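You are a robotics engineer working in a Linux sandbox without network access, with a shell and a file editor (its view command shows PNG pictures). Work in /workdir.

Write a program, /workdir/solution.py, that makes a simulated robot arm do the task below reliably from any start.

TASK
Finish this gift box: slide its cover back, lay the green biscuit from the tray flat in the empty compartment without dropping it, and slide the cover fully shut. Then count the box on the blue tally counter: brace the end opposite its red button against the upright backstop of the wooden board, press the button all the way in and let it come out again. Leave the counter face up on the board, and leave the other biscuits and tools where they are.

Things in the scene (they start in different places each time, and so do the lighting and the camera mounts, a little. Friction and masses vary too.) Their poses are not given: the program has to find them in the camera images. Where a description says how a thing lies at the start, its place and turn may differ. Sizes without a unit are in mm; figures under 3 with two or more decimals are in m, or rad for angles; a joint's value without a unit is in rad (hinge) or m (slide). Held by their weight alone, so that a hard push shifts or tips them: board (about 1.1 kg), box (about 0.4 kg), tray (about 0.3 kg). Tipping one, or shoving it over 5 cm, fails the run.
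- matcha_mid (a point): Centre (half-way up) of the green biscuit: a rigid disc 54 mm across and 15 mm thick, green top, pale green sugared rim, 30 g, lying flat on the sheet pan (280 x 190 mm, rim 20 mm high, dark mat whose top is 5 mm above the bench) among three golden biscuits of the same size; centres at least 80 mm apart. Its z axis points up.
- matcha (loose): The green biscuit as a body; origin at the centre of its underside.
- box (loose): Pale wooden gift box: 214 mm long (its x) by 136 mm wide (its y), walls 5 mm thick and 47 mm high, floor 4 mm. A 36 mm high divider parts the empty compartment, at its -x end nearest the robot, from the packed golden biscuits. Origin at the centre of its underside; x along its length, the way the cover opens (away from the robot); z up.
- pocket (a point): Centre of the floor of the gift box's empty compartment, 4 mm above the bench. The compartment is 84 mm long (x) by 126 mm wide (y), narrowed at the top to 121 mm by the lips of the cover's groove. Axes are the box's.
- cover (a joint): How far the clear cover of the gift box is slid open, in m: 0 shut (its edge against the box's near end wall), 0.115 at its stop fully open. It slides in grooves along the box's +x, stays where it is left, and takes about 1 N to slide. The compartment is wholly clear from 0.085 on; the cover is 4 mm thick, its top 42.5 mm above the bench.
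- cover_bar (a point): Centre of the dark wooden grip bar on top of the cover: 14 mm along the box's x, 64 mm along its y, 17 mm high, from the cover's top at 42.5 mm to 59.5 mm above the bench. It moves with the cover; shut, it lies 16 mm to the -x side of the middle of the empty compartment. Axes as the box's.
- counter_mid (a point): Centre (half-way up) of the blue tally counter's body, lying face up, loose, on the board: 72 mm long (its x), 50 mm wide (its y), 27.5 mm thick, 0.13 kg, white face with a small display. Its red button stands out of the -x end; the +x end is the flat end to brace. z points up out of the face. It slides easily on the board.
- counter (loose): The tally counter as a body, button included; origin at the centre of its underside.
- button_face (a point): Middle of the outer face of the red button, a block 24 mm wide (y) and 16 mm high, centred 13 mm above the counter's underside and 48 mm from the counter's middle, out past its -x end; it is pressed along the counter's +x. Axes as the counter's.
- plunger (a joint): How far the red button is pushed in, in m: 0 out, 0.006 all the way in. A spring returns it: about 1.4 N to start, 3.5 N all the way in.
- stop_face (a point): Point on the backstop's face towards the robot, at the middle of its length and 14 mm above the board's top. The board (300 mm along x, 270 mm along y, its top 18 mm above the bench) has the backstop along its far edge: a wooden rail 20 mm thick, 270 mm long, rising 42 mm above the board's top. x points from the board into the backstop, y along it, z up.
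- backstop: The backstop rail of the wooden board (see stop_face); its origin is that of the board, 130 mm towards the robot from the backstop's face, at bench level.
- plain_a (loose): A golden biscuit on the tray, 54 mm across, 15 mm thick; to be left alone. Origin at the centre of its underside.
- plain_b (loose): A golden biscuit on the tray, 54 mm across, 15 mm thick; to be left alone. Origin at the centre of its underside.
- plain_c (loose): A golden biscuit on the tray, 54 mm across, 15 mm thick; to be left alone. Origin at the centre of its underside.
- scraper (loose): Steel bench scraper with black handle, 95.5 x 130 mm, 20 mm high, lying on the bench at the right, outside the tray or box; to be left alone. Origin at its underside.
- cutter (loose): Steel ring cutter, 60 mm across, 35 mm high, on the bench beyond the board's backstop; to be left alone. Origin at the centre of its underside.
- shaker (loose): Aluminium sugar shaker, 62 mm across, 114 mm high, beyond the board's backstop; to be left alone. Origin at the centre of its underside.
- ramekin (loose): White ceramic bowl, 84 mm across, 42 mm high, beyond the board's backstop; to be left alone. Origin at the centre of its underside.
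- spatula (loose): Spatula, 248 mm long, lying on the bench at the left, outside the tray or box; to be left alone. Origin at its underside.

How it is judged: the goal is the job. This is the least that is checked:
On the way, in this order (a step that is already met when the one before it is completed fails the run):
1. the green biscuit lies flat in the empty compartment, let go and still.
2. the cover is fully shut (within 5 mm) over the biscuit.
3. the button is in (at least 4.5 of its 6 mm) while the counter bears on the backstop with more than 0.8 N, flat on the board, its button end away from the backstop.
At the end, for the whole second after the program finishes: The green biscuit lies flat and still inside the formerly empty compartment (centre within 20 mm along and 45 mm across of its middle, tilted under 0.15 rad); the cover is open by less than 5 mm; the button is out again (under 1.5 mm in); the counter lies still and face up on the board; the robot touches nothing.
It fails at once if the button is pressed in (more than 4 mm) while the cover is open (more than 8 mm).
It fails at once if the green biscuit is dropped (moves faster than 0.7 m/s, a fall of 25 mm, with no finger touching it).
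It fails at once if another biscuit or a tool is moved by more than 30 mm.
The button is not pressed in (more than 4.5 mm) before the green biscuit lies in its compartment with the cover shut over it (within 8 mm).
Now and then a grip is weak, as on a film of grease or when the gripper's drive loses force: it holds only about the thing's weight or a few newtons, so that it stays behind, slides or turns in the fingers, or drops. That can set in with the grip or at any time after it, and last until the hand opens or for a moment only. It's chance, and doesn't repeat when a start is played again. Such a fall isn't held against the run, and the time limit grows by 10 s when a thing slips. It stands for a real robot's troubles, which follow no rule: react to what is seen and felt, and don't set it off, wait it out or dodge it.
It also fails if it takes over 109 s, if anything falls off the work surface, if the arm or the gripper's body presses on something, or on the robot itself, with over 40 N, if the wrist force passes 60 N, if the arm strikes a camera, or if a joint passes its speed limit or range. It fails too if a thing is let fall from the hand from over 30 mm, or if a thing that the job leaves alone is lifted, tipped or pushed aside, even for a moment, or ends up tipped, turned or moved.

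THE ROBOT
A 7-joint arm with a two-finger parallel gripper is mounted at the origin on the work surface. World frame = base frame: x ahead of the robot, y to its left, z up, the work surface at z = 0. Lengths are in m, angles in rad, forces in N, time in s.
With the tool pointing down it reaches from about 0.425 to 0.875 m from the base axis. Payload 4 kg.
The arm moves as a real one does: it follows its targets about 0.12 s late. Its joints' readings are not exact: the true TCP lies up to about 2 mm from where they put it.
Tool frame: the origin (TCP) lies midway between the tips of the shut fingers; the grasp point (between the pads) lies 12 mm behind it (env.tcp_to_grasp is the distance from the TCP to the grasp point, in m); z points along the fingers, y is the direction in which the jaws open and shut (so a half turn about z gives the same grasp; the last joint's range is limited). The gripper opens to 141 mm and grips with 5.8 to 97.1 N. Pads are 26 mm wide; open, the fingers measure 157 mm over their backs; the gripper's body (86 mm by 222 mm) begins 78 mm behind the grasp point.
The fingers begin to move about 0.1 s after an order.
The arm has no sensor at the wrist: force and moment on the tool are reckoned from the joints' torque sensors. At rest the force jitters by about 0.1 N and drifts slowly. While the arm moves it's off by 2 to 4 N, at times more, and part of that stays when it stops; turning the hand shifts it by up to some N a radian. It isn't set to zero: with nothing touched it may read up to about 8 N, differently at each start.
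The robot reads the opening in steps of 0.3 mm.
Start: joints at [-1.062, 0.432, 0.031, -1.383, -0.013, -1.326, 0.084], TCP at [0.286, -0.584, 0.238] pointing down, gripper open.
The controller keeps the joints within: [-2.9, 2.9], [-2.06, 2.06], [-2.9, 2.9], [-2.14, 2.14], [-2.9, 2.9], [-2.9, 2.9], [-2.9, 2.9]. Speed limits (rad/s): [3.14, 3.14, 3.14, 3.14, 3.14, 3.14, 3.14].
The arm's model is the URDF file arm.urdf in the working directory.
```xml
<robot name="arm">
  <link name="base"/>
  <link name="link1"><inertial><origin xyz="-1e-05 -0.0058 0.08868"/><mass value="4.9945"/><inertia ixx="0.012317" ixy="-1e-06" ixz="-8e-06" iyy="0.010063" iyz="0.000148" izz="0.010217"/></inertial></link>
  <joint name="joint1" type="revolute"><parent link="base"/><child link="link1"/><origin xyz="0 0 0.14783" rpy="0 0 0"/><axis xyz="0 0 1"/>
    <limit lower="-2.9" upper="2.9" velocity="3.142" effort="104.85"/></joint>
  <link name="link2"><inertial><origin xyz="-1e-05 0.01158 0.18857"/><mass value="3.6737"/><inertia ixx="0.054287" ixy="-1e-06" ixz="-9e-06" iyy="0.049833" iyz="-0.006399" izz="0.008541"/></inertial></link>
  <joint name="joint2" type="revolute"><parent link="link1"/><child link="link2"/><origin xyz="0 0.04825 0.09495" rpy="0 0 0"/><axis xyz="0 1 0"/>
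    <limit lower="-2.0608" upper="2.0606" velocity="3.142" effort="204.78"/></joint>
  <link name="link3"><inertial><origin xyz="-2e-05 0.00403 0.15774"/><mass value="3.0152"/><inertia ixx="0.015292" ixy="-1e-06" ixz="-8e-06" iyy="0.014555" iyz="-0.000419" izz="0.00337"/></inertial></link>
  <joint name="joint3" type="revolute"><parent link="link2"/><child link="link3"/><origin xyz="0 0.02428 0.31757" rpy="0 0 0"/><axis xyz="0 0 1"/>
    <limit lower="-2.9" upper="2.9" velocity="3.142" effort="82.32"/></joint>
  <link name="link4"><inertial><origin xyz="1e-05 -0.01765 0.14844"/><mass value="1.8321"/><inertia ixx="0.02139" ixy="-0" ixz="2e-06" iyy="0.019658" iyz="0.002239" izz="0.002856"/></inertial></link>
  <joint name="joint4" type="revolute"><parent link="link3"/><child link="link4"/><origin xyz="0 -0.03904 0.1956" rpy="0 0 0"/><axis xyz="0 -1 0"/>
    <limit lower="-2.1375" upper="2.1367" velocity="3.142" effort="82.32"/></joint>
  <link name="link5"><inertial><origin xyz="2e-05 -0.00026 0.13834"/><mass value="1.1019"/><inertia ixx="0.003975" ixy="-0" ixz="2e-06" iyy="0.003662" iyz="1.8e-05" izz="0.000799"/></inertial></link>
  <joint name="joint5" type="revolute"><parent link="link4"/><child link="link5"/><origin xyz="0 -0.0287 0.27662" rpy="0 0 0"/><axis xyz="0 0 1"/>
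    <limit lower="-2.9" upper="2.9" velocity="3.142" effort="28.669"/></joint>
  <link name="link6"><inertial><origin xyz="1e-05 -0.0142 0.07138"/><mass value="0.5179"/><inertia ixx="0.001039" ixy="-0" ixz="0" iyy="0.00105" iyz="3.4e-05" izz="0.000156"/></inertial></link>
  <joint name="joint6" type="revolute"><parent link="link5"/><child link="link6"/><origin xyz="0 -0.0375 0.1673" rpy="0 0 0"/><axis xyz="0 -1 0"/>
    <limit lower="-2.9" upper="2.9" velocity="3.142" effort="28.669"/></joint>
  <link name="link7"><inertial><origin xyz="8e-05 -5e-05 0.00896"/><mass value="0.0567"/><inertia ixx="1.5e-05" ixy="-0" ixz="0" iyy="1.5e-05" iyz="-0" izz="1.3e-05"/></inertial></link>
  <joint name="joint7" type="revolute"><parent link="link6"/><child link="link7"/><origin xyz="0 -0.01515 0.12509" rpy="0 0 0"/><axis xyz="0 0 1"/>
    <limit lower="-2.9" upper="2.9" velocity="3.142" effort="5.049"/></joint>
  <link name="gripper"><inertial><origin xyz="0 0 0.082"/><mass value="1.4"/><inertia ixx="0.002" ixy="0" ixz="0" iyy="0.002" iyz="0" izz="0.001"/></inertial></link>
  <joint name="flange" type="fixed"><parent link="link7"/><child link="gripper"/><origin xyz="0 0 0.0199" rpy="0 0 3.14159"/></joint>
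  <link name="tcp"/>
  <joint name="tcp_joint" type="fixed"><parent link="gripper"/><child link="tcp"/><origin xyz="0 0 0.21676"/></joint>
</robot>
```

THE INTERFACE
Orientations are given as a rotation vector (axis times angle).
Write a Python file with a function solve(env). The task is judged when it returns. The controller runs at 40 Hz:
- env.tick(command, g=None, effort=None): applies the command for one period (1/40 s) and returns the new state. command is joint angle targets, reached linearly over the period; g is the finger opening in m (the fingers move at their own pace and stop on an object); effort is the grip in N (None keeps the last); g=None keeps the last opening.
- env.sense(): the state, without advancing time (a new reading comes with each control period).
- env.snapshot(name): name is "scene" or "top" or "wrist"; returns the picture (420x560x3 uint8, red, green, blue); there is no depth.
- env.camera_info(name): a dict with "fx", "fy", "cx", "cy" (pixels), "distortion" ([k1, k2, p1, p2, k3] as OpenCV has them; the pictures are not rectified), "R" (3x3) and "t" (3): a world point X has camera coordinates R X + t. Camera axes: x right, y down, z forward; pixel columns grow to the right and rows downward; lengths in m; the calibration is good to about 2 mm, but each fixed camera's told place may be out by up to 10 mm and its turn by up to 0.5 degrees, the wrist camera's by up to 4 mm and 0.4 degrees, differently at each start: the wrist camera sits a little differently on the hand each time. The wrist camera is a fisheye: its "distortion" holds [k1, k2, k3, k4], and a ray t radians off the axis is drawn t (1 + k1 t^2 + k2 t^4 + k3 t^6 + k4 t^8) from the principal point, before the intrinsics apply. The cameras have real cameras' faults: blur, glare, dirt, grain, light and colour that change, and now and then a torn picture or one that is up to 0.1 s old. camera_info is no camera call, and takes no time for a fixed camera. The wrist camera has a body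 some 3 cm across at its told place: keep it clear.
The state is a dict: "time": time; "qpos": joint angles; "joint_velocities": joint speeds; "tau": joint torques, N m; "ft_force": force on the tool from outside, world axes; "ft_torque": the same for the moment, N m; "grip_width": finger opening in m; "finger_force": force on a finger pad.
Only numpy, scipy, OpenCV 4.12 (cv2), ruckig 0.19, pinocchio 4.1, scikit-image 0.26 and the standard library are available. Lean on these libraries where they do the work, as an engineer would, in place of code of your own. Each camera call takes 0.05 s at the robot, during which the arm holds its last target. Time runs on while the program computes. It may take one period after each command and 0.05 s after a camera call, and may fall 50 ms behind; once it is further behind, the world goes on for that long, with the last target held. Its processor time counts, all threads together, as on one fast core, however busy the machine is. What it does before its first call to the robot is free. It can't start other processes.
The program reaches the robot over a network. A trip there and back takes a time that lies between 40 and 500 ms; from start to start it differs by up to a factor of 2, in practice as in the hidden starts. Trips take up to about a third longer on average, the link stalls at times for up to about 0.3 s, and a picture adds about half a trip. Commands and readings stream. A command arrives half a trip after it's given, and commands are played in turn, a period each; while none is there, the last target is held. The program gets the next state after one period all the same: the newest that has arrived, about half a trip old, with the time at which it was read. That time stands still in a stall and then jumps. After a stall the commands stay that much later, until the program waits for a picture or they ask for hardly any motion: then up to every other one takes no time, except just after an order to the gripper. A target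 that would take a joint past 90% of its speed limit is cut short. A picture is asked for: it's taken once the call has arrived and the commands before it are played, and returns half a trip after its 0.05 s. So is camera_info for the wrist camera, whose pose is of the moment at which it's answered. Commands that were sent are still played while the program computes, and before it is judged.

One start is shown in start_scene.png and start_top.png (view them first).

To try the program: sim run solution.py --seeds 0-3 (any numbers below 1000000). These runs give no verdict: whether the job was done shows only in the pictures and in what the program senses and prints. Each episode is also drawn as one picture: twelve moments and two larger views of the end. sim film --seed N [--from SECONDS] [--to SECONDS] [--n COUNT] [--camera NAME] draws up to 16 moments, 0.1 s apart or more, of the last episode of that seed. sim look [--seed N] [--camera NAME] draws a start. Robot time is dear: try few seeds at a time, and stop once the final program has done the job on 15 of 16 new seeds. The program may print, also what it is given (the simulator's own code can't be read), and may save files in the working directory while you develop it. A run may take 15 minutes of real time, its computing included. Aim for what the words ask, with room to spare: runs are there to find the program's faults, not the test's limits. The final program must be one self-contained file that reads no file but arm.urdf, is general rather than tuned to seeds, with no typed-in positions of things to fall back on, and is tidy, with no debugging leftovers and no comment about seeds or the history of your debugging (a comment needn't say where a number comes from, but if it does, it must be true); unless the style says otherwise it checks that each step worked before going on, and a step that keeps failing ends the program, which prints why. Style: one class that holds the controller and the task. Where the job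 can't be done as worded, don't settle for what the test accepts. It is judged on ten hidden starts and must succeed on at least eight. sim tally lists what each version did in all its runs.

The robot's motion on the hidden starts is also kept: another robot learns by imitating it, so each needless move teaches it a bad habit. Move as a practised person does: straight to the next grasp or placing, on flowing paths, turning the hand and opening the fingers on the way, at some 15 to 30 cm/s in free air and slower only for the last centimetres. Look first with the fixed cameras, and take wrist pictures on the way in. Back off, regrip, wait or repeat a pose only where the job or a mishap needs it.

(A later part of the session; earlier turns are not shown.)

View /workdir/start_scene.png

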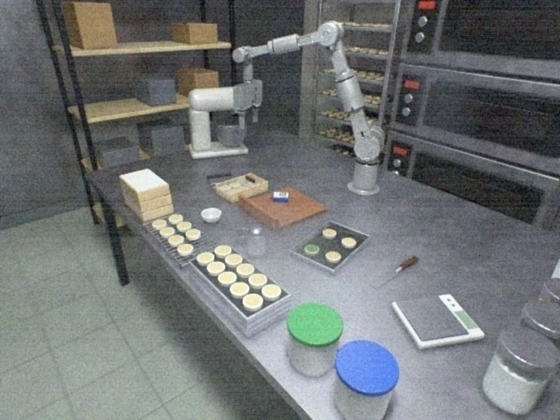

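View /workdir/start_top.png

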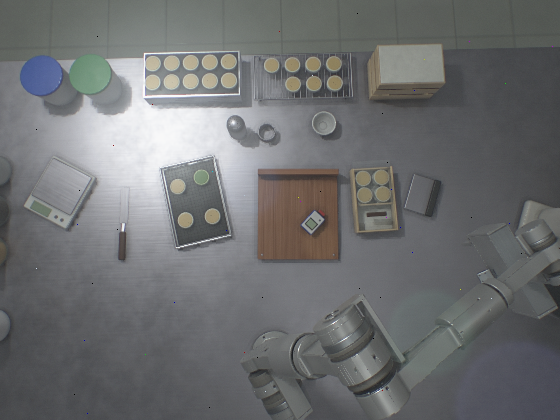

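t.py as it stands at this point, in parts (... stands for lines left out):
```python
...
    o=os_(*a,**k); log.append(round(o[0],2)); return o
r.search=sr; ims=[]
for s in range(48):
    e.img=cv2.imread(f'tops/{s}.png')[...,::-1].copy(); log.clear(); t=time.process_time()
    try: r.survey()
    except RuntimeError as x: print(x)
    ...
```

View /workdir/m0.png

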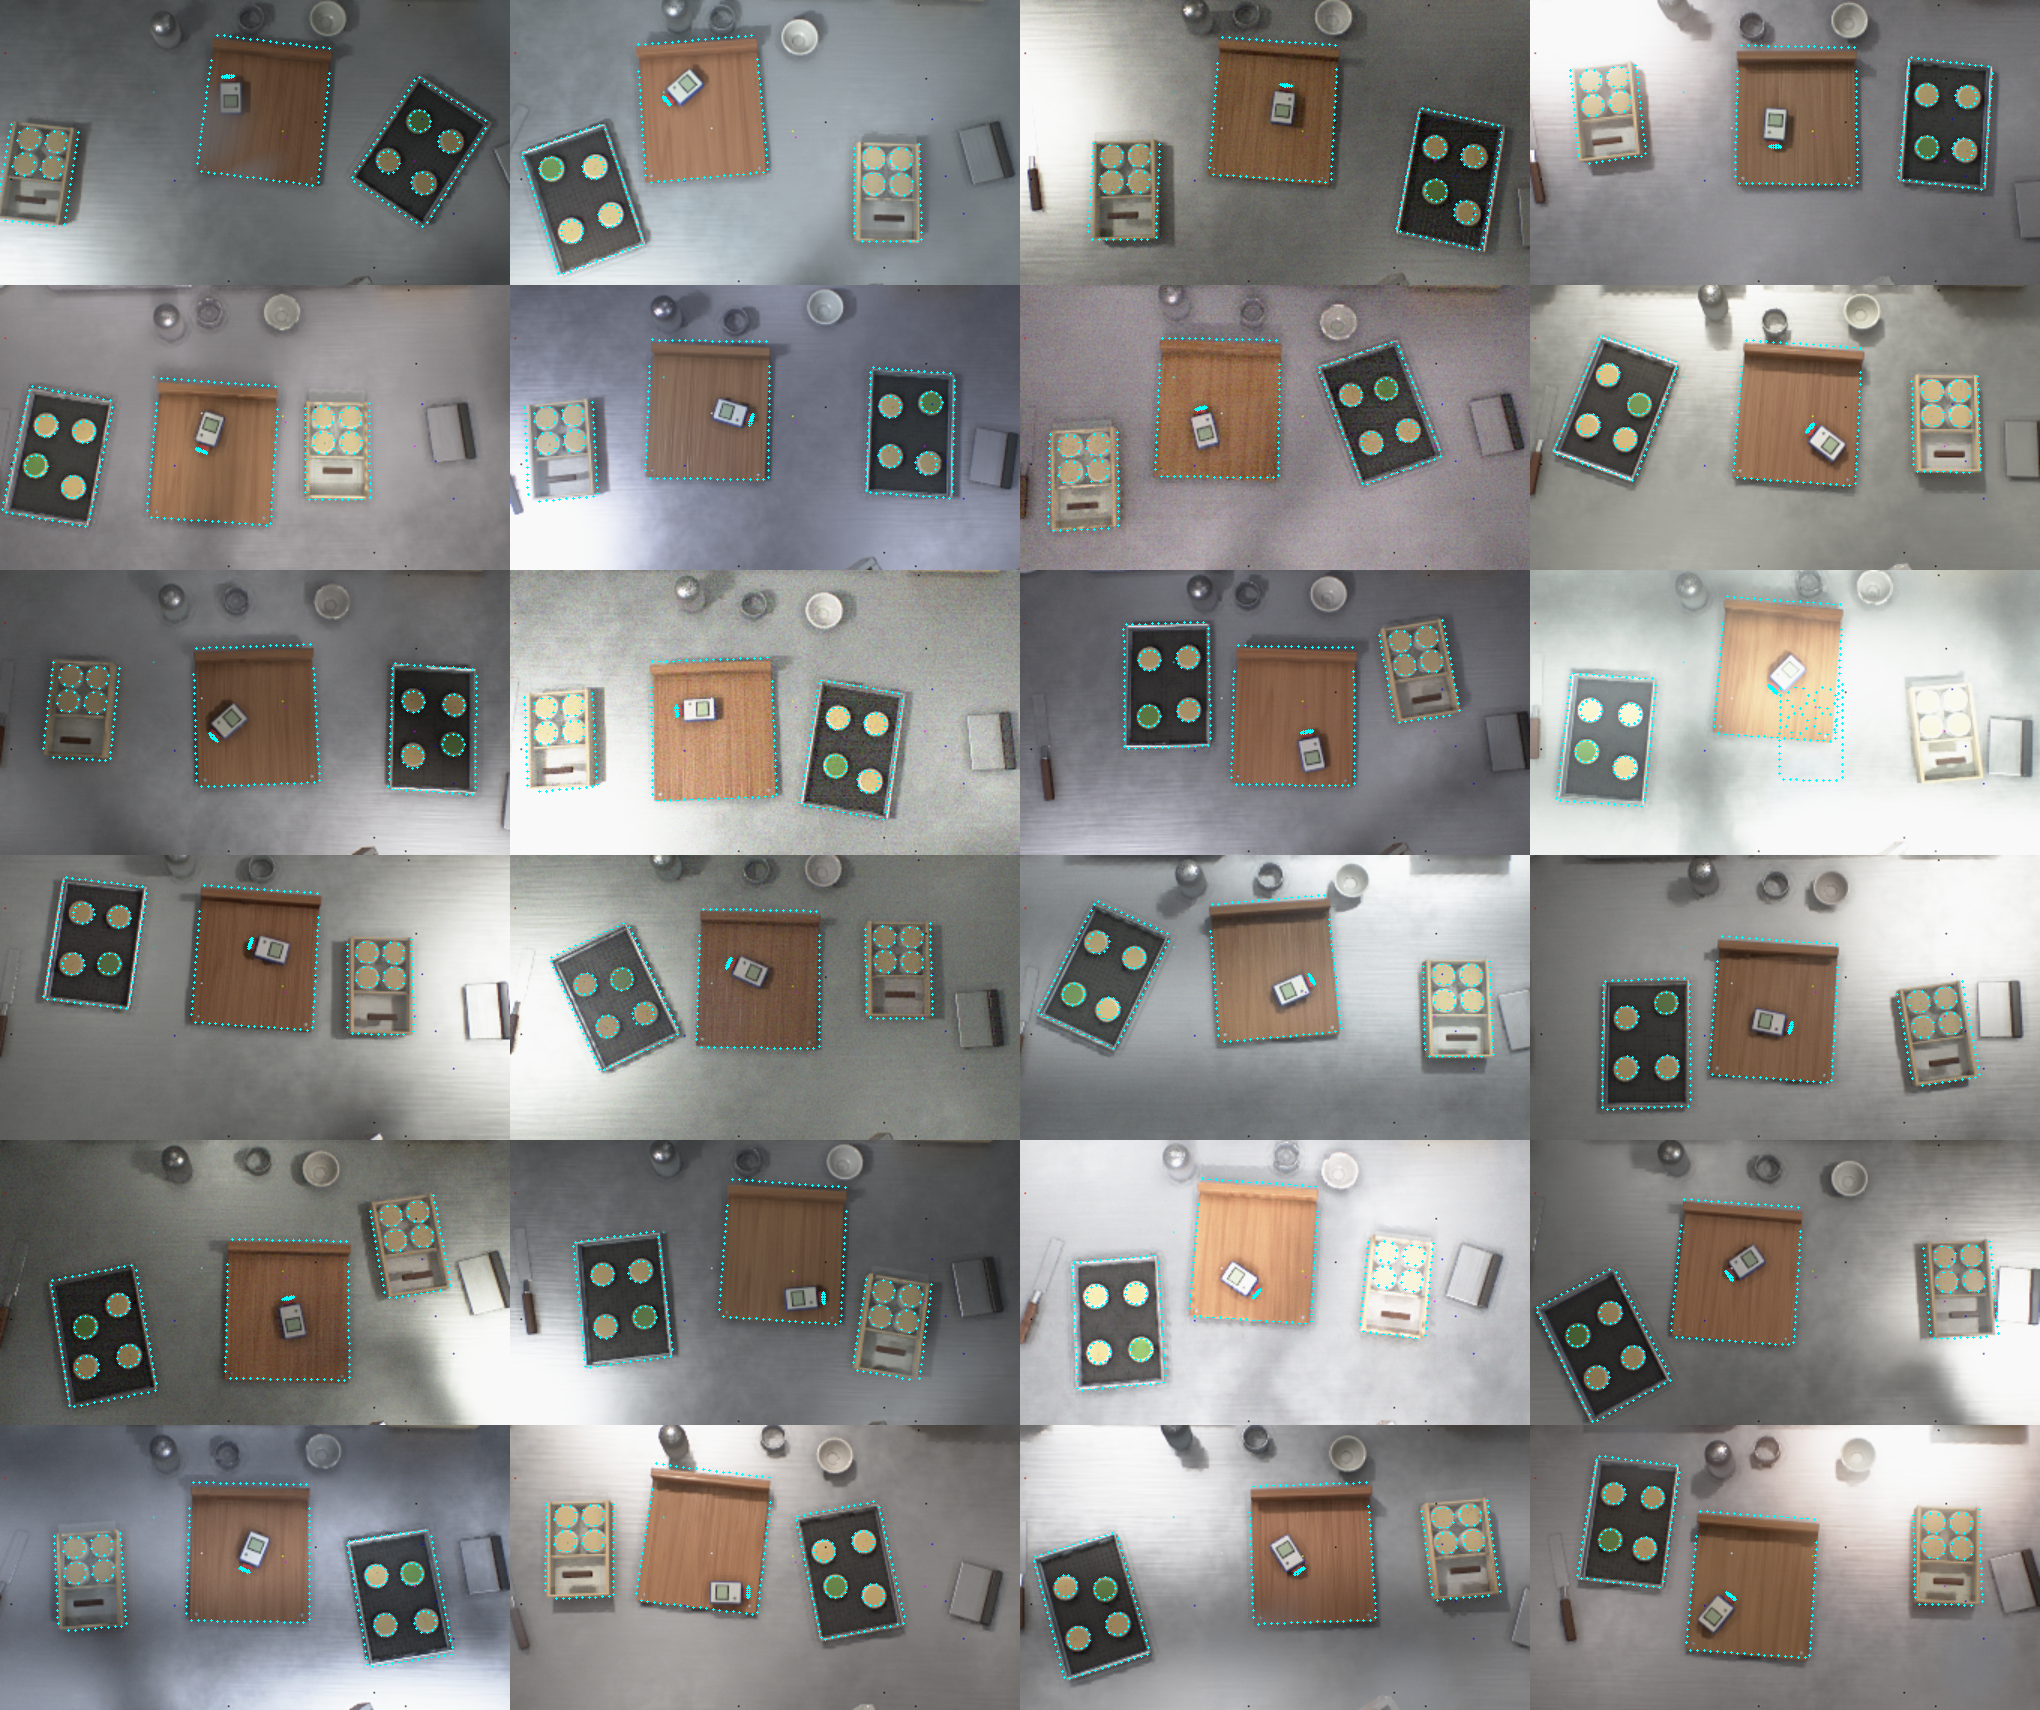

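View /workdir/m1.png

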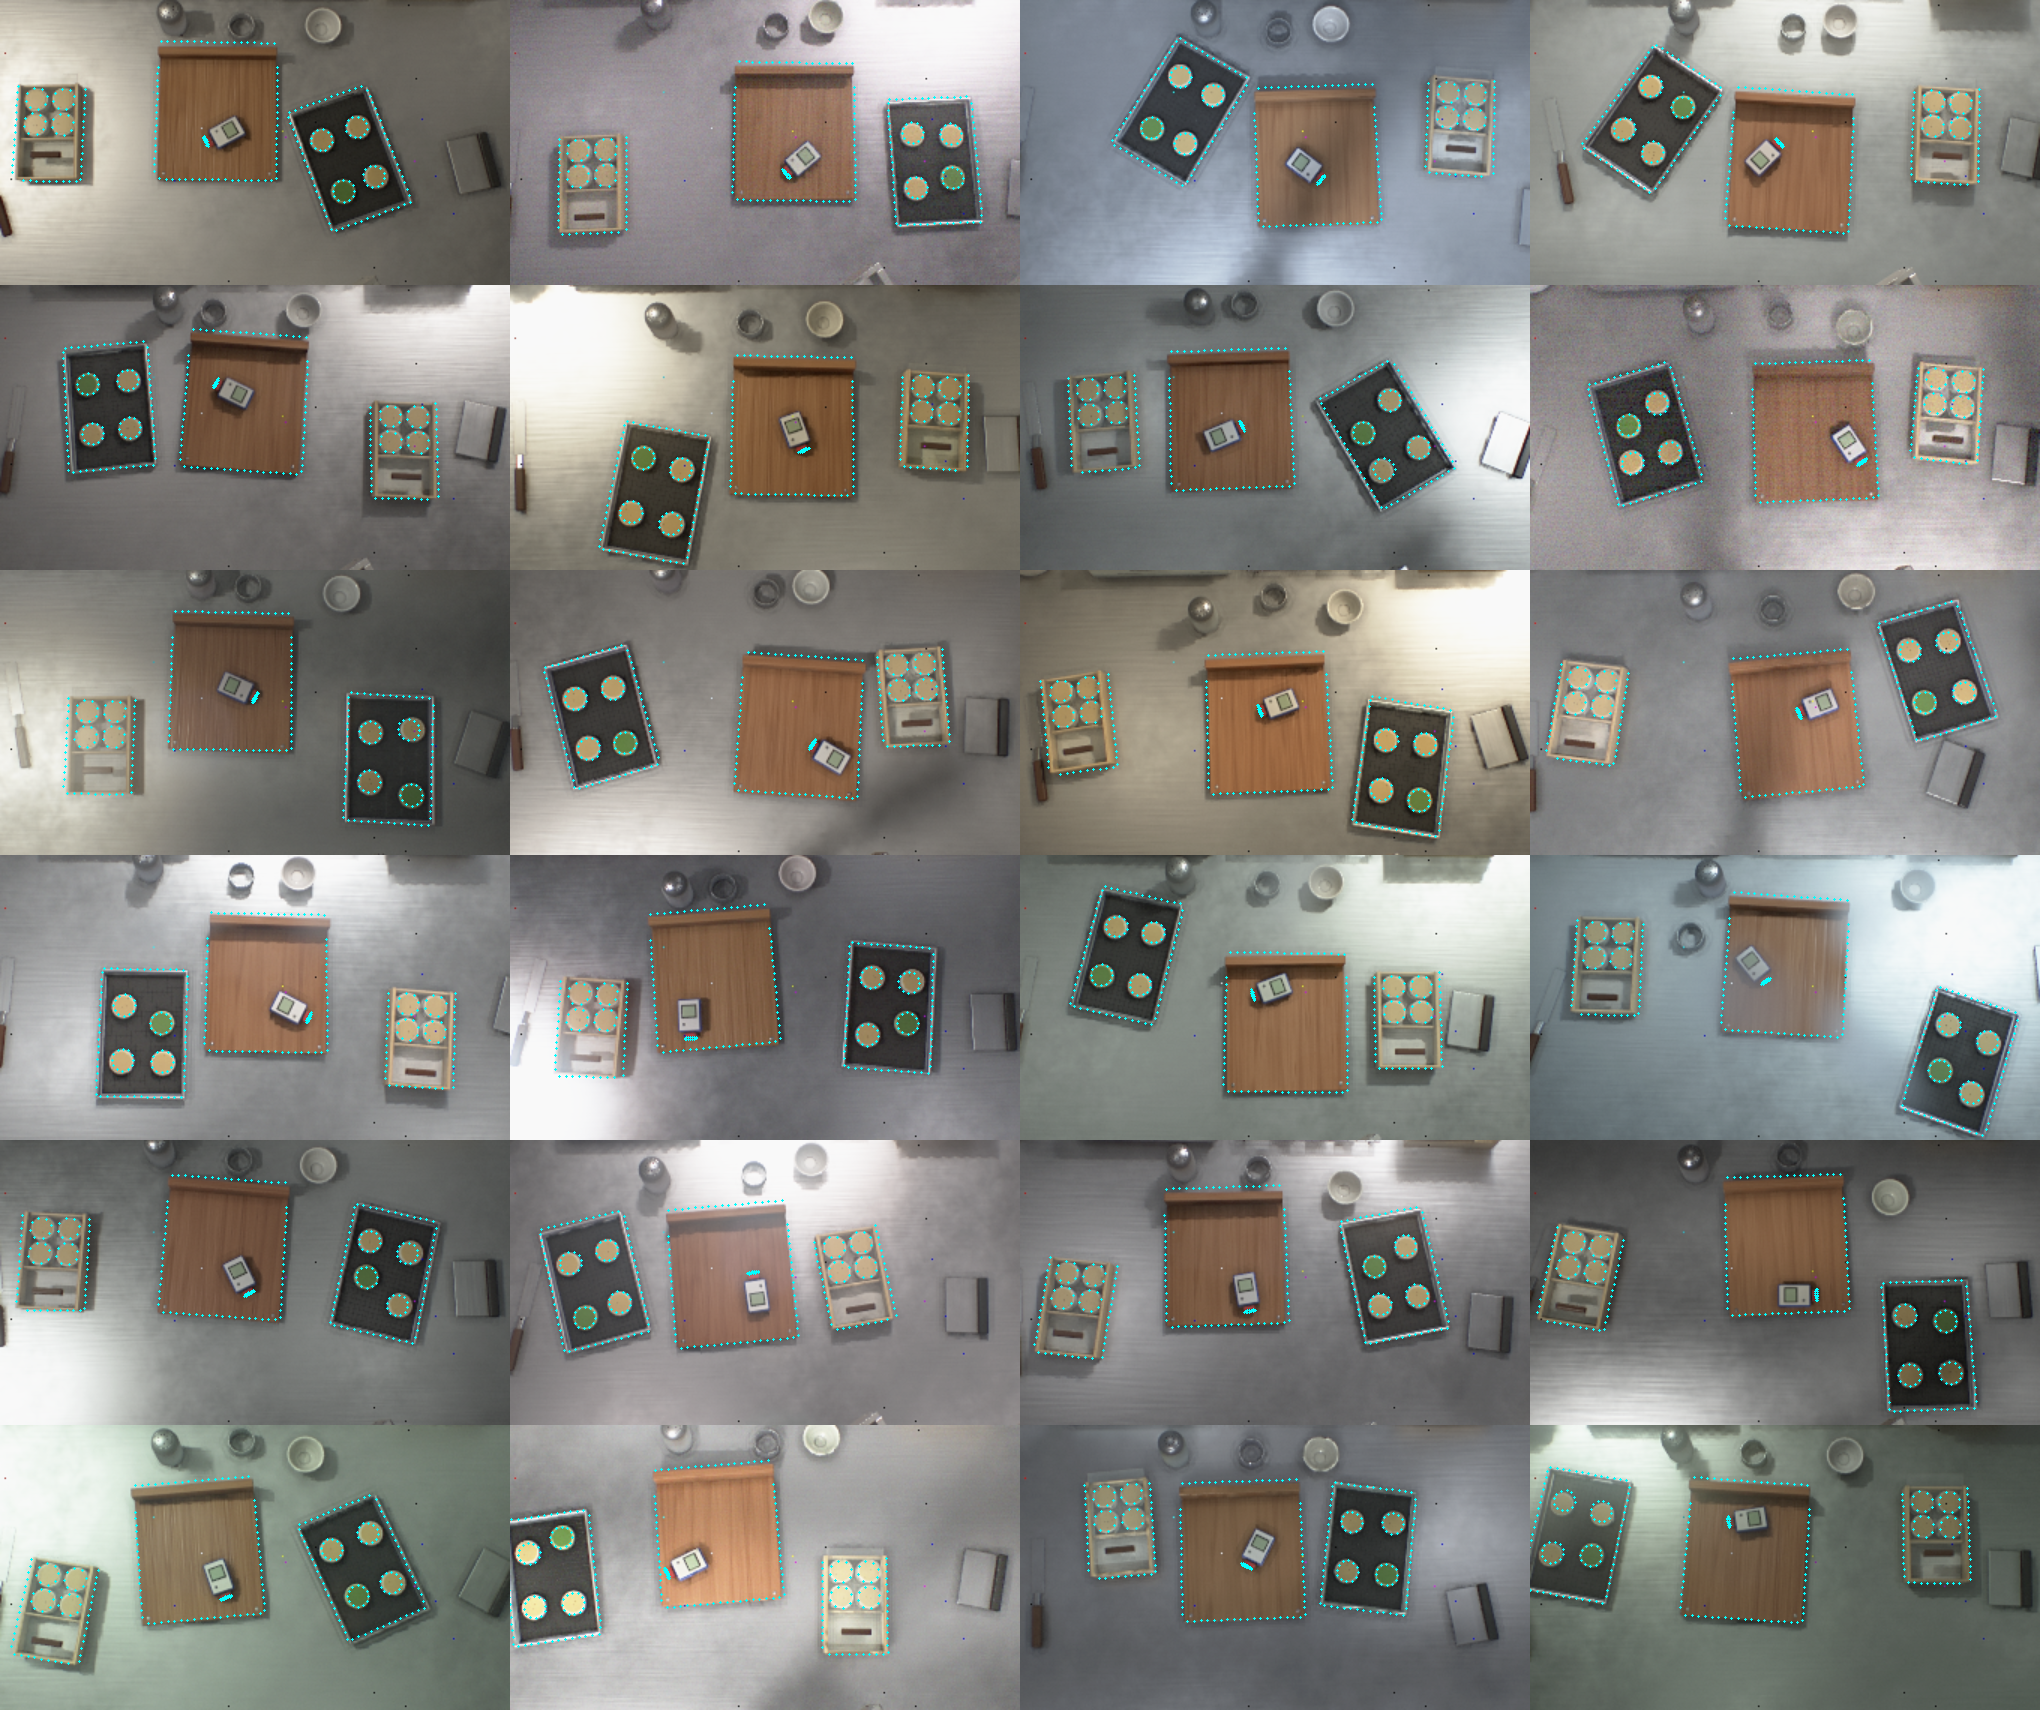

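```bash
cd /workdir; python - <<'E'
s=open('solution.py').read()
def rep(a,b):
    global s
    assert s.count(a)==1,(s.count(a),a); s=s.replace(a,b)
rep("""        twist = azimuth - hand[3]
        swing = np.sign(twist) * SWING * np.logaddexp(0, 8 * (abs(twist) - 2.4)) / 8
""","""        swing = self.upright - 0.2 * np.logaddexp(0, 4 * (azimuth - hand[3] - 2.05))
""")
rep("            error[6] = np.clip(error[6], -0.012, 0.012)\n","")
rep("SWING = 1.0\n\n\n","")
rep("        tool = self.forward(self.q)\n","        self.upright = self.q[2]\n        tool = self.forward(self.q)\n")
rep("INNER_REACH = 0.435\n","INNER_REACH = 0.435\nTWIST = (-2.88, 3.25)                                  # range of the hand's azimuth less its yaw\n")
rep("""def box_pattern(p):
    wood = in_rect(p, (0.107, 0.068)) & ~in_rect(p, (0.101, 0.061))
    wood |= in_rect(p, (0.0025, 0.068), -0.016)
    return wood | np.any(""","""def frame_pattern(p):
    walls = in_rect(p, (0.107, 0.068)) & ~in_rect(p, (0.101, 0.060))
    return walls | in_rect(p, (0.0025, 0.068), -0.016)


def box_pattern(p):
    return frame_pattern(p) | np.any(""")
rep("""        view.image = np.dstack([picture / tint, visible]).astype(np.float32)""","""        view.image = np.dstack([np.minimum(picture / tint, 255 / np.max(tint)), visible]).astype(np.float32)""")
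rep("grid(margin, step / 2 * 2)","grid(margin, step)")
rep("""    def search_bench(self, view, z, colour, pattern, half, turns=(0.0,)):
        \"\"\"Search all of the bench that lies ahead of the arm and within its reach.\"\"\"
        return self.search(view, np.array([0.55, 0, 0]), (0.30, 0.60), z, colour, pattern, half, 0.004, turns)
""","""    def hide(self, view, pose, half, z):
        \"\"\"Mask a thing out of a picture.\"\"\"
        corners = np.array([(*to_world(pose, (a * half[0], b * half[1])), z) for a in (-1, 1) for b in (-1, 1)])
        mask = np.zeros(view.image.shape[:2], np.uint8)
        cv2.fillConvexPoly(mask, cv2.convexHull(self.project(view, corners).round().astype(np.int32)), 1)
        view.image[mask > 0, 3] = 0

    def search_box(self, view, around, reach, step, turns):
        \"\"\"In a strong light the packed biscuits wash out, and only the wooden frame shows.\"\"\"
        for pattern in (box_pattern, frame_pattern):
            match = self.search(view, around, reach, 0.037, yellow, pattern, (0.118, 0.079), step, turns)
            if pattern is box_pattern:
                best = match
            if best[0] > 0.65:
                break
        return max(best, match, key=lambda m: m[0])
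""")
rep("""            scores["board"], self.board = self.search_bench(
                view, 0.025, orange, lambda p: in_rect(p, BOARD_HALF), (0.170, 0.155), turns)
            scores["box"], self.box = self.search_bench(view, 0.035, yellow, box_pattern, (0.120, 0.080), turns)
            scores["green biscuit"], self.biscuit = self.search_bench(
                view, TRAY_RIM, green, biscuit_pattern, (0.040, 0.040))
""","""            scores["board"], self.board = self.search(
                view, *WORKSPACE, 0.025, orange, board_pattern, (0.170, 0.155), 0.006, turns)
            scores["green biscuit"], self.biscuit = self.search(
                view, *WORKSPACE, TRAY_RIM, green, biscuit_pattern, (0.040, 0.040), 0.004)
""")
rep("""            self.opening = self.find_bar(view, 0.0, 0.115)[1]
            self.golden = self.find_golden(view)
""","""            self.golden = self.find_golden(view)
            self.hide(view, self.board, np.add(BOARD_HALF, 0.008), 0.025)
            self.hide(view, self.tray, TRAY_HALF, TRAY_RIM)
            scores["box"], self.box = self.search_box(view, *WORKSPACE, 0.004, turns)
            self.opening = self.find_bar(view)[1]
""")
rep("""    def find_bar(self, view, low, high):
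        \"\"\"How far the cover is open, between low and high: (correlation, opening).\"\"\"
        score, bar = self.search(view, shifted(self.box, BAR_SHUT_X + (low + high) / 2),
                                 ((high - low) / 2 + 0.004, 0.004), 0.054, dark,
                                 lambda p""","""    def find_bar(self, view):
        \"\"\"How far the cover is open: (correlation, opening).\"\"\"
        score, bar = self.search(view, shifted(self.box, BAR_SHUT_X + COVER_STOP / 2),
                                 (COVER_STOP / 2 + 0.004, 0.004), 0.054, dark,
                                 lambda p""")
rep("self.find_bar(view, 0.0, 0.115)","self.find_bar(view)")
rep("COVER_OPEN = 0.0425, 0.085, 0.102","COVER_OPEN, COVER_STOP = 0.0425, 0.085, 0.102, 0.115")
rep("""self.search(view, self.box, (reach, reach), 0.037, yellow, box_pattern, (0.115, 0.076),
                                 0.002, np.radians(np.arange(-6, 7, 2)))""","self.search_box(view, self.box, (reach, reach), 0.002, np.radians(np.arange(-6, 7, 2)))")
rep("0.025, orange, lambda p: in_rect(p, BOARD_HALF),\n","0.025, orange, board_pattern,\n")
rep("def biscuit_pattern","def board_pattern(p):\n    return in_rect(p, BOARD_HALF)\n\n\ndef biscuit_pattern")
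rep("self.search_bench(view, 0.025, green, biscuit_pattern, (0.036, 0.036))","self.search(view, *WORKSPACE, 0.025, green, biscuit_pattern, (0.036, 0.036), 0.004)")
rep("TRIES = 4\n","TRIES = 4\nWORKSPACE = np.array([0.55, 0, 0]), (0.30, 0.60)       # middle and half size of the bench in reach\n")
rep("""        backed = shifted(self.hand[[0, 1, 3]], -0.004)
        self.leave = np.array([*backed[:2], TRAVEL_Z, backed[2]])
""","")
rep("""        return np.array([*self.counter[:2], z, azimuth + wrap(self.counter[2] - azimuth)])""",
"""        middle = np.mean(TWIST) if twist is None else twist
        twist = np.clip(middle + wrap(azimuth - self.counter[2] - middle), *TWIST)
        return np.array([*self.counter[:2], z, azimuth - twist])""")
rep("def counter_grasp(self, z):","def counter_grasp(self, z, twist=None):")
rep("""            grasp = self.counter_grasp(z)
            grasp[3] = self.hand[3] + wrap(grasp[3] - self.hand[3])
""","""            grasp = self.counter_grasp(z, np.arctan2(self.hand[1], self.hand[0]) - self.hand[3])
""")
open('solution.py','w').write(s)
E
cat > t.py <<'E'
from off import *
e=Env(); r=GiftBoxRobot(e)
for xy in[(.40,0),(.435,0),(.5,.1),(.68,-.1)]:
  for z in (.03,.145):
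    for tw in TWIST:
      q=D0['s']['qpos'].copy(); az=np.arctan2(xy[1],xy[0]); Q=[]
      for p in np.linspace(r.home,[*xy,z,az-tw],120): q=r.inverse(p,q);Q.append(q)
      print(xy,z,tw,q)
os_=r.search; log=[]
def sr(*a,**k):
    o=os_(*a,**k); log.append(round(o[0],2)); return o
r.search=sr
of=r.fit
def ft(*a,**k):
    o=of(*a,**k); log.append(('fit',round(o[0],2))); return o
r.fit=ft
for s in range(48):
    e.img=cv2.imread(f'tops/{s}.png')[...,::-1].copy(); log.clear(); t=time.process_time(); r.survey()
    F=np.array([(x,y) for x in(-.013,.013) for y in(-.033,.033)])
    gap=STOP_X-to_local(r.board,to_world(r.counter,F))[:,0].max()
    if s==11 or gap<.04: print(s,log,r.box,round(time.process_time()-t,2),'gap',round(gap,3))
rows=[]
for p in sorted(glob.glob('data/p1*')):
  D=pickle.load(open(p,'rb')); S_={s['tag']:s for s in D['shots']}
  for gain in(1,1.5):
    e.img=S_['top']['img']; r.top_camera=S_['top']['ci']; r.survey(); row=[]
    for tag,f in(('box',lambda v:r.see_box(v,.035)),('green',r.see_biscuit),('shut',r.see_counter)):
        e.img=np.clip(S_[tag]['img']*1.*gain,0,255).astype(np.uint8); e.st=S_[tag]['st']; log.clear(); t=time.process_time(); v=r.wrist_view(0); ok=f(v)
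        print(gain,tag,ok,log,{'box':(r.box,r.opening),'green':r.biscuit,'shut':(r.counter,r.board)}[tag],round(time.process_time()-t,2))
        im=(e.img*(.6+.4*v.image[...,3:])).astype(np.uint8); im=cv2.resize(im[90:260,180:380],None,fx=3.4,fy=3.4,interpolation=cv2.INTER_CUBIC)
        for P,E in {'box':[(r.box,BOX_EDGES),(shifted(r.box,BAR_SHUT_X+r.opening),BAR_EDGES)],'green':[(r.biscuit,disc_edges((0,0),.02))],'shut':[(r.counter,COUNTER_EDGES),(r.board,BOARD_EDGES)]}[tag]: draw(im,r,v,P,E,3.4,(180,90),(255,0,255))
        row.append(im)
    if gain==1: rows.append(np.hstack(row))
cv2.imwrite('m.png',np.vstack(rows)[...,::-1])
E
python t.py
```

View /workdir/m.png

```text
(0.4, 0) 0.03 -2.88 [ 0.081   0.2927  0.0342 -2.1607  0.0017 -0.7849 -2.7671]
(0.4, 0) 0.03 3.25 [ 0.7877  0.6711 -0.9275 -1.9821  0.657  -0.941   2.7486]
(0.4, 0) 0.145 -2.88 [ 0.0788  0.119   0.0342 -2.0404  0.0078 -1.0788 -2.7711]
(0.4, 0) 0.145 3.25 [ 0.8594  0.4121 -0.9275 -1.8952  0.3597 -1.1189  3.029 ]
(0.435, 0) 0.03 -2.88 [ 0.0809  0.2895  0.0342 -2.1616 -0.0153 -0.6907 -2.7545]
(0.435, 0) 0.03 3.25 [ 0.786   0.6637 -0.9275 -1.9761  0.706  -0.8629  2.7197]
(0.435, 0) 0.145 -2.88 [ 0.0788  0.1167  0.0342 -2.0399 -0.0048 -0.985  -2.7646]
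(0.435, 0) 0.145 3.25 [ 0.86    0.4081 -0.9275 -1.891   0.3795 -1.0299  3.0216]
(0.5, 0.1) 0.03 -2.88 [ 0.2639  0.4     0.0342 -1.9853 -0.0194 -0.7566 -2.7679]
(0.5, 0.1) 0.03 3.25 [ 0.9036  0.7827 -0.9275 -1.795   0.7571 -0.9642  2.7047]
(0.5, 0.1) 0.145 -2.88 [ 0.2628  0.2497  0.0342 -1.8731 -0.0099 -1.019  -2.7763]
(0.5, 0.1) 0.145 3.25 [ 0.9395  0.5778 -0.9275 -1.7096  0.5084 -1.1148  2.9108]
(0.68, -0.1) 0.03 -2.88 [-0.0985  0.6678  0.0342 -1.5086 -0.0257 -0.9656 -2.791 ]
(0.68, -0.1) 0.03 3.25 [ 0.3731  1.0278 -0.9275 -1.3152  0.8274 -1.1958  2.7865]
(0.68, -0.1) 0.145 -2.88 [-0.0982  0.5602  0.0342 -1.4029 -0.0196 -1.1789 -2.7958]
(0.68, -0.1) 0.145 3.25 [ 0.3639  0.8928 -0.9275 -1.2231  0.694  -1.3433  2.8778]
11 [0.82, 0.95, 0.61, 0.86, 0.44, 0.42, 0.57] [ 0.826  -0.496   0.0524] 0.34 gap 0.111
38 [0.82, 0.93, 0.56, 0.93, 0.91, 0.9] [ 0.462 -0.332  0.   ] 0.3 gap 0.023
47 [0.78, 0.85, 0.48, 0.9, 0.81, 0.8] [ 0.586 -0.372  0.   ] 0.31 gap 0.029
1 box True [0.81, ('fit', 0.91), 0.8, ('fit', 0.78)] (array([0.5528, 0.3654, 0.1084]), np.float64(0.005071916093079748)) 0.05
1 green True [0.93, ('fit', 0.71)] [ 0.4791 -0.3575  0.    ] 0.01
1 shut True [0.86, ('fit', 1.0), 0.74, ('fit', 0.93)] (array([ 0.528 , -0.014 , -0.0775]), array([ 0.5418, -0.0619, -0.0058])) 0.07
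1.5 box True [0.77, ('fit', 0.71), 0.79, ('fit', 0.78)] (array([0.5529, 0.3654, 0.1031]), np.float64(0.0050633112557312565)) 0.05
1.5 green True [0.97, ('fit', 1.0)] [ 0.4816 -0.3584  0.    ] 0.01
1.5 shut True [0.84, ('fit', 1.0), 0.77, ('fit', 0.93)] (array([ 0.528 , -0.014 , -0.0742]), array([ 0.5417, -0.062 , -0.0055])) 0.07
1 box True [0.81, ('fit', 0.92), 0.84, ('fit', 0.75)] (array([0.391 , 0.3151, 0.0113]), np.float64(0.019341543941092977)) 0.05
1 green True [0.95, ('fit', 0.79)] [ 0.3915 -0.3612  0.    ] 0.01
1 shut True [0.85, ('fit', 0.95), 0.73, ('fit', 0.82)] (array([ 0.5708, -0.0282,  2.9917]), array([ 0.561 , -0.007 , -0.1101])) 0.07
1.5 box True [0.55, 0.19, ('fit', 0.47), 0.87, ('fit', 0.59)] (array([ 0.3903,  0.316 , -0.0036]), np.float64(0.020120719022694904)) 0.09
1.5 green True [0.96, ('fit', 0.75)] [ 0.3913 -0.3617  0.    ] 0.01
1.5 shut True [0.74, ('fit', 1.0), 0.74, ('fit', 0.74)] (array([ 0.5708, -0.0283,  2.9945]), array([ 0.5611, -0.0069, -0.1115])) 0.07
1 box True [0.8, ('fit', 0.91), 0.93, ('fit', 0.72)] (array([ 0.4083, -0.3199, -0.0364]), np.float64(0.017106176980166338)) 0.05
1 green True [0.94, ('fit', 1.0)] [0.4473 0.4216 0.    ] 0.01
1 shut True [0.87, ('fit', 1.0), 0.76, ('fit', 0.94)] (array([ 0.6338,  0.1314, -0.8398]), array([0.5801, 0.0952, 0.0678])) 0.07
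1.5 box True [0.82, ('fit', 0.91), 0.93, ('fit', 0.62)] (array([ 0.4084, -0.3199, -0.0377]), np.float64(0.017013674770089984)) 0.05
1.5 green True [0.95, ('fit', 0.96)] [0.4472 0.4217 0.    ] 0.01
1.5 shut True [0.87, ('fit', 1.0), 0.79, ('fit', 0.94)] (array([ 0.6337,  0.1315, -0.8375]), array([0.5801, 0.0952, 0.0679])) 0.07
1 box False [0.5, 0.3, ('fit', 0.39)] (array([ 0.434 ,  0.448 , -0.1047]), np.float64(0.017500000000000016)) 0.09
1 green True [0.96, ('fit', 0.75)] [ 0.5607 -0.4058  0.    ] 0.01
1 shut True [0.79, ('fit', 0.99), 0.65, ('fit', 0.79)] (array([ 0.604 ,  0.0205, -3.1334]), array([ 0.5739, -0.0569, -0.1196])) 0.07
1.5 box False [0.11, 0.23, ('fit', 0.2)] (array([ 0.434 ,  0.448 , -0.1047]), np.float64(0.017500000000000016)) 0.09
1.5 green False [0.06] [ 0.558 -0.408  0.   ] 0.01
1.5 shut False [0.43, ('fit', 0.67)] (array([ 0.6034,  0.019 , -3.0369]), array([ 0.58  , -0.06  , -0.1047])) 0.05
```

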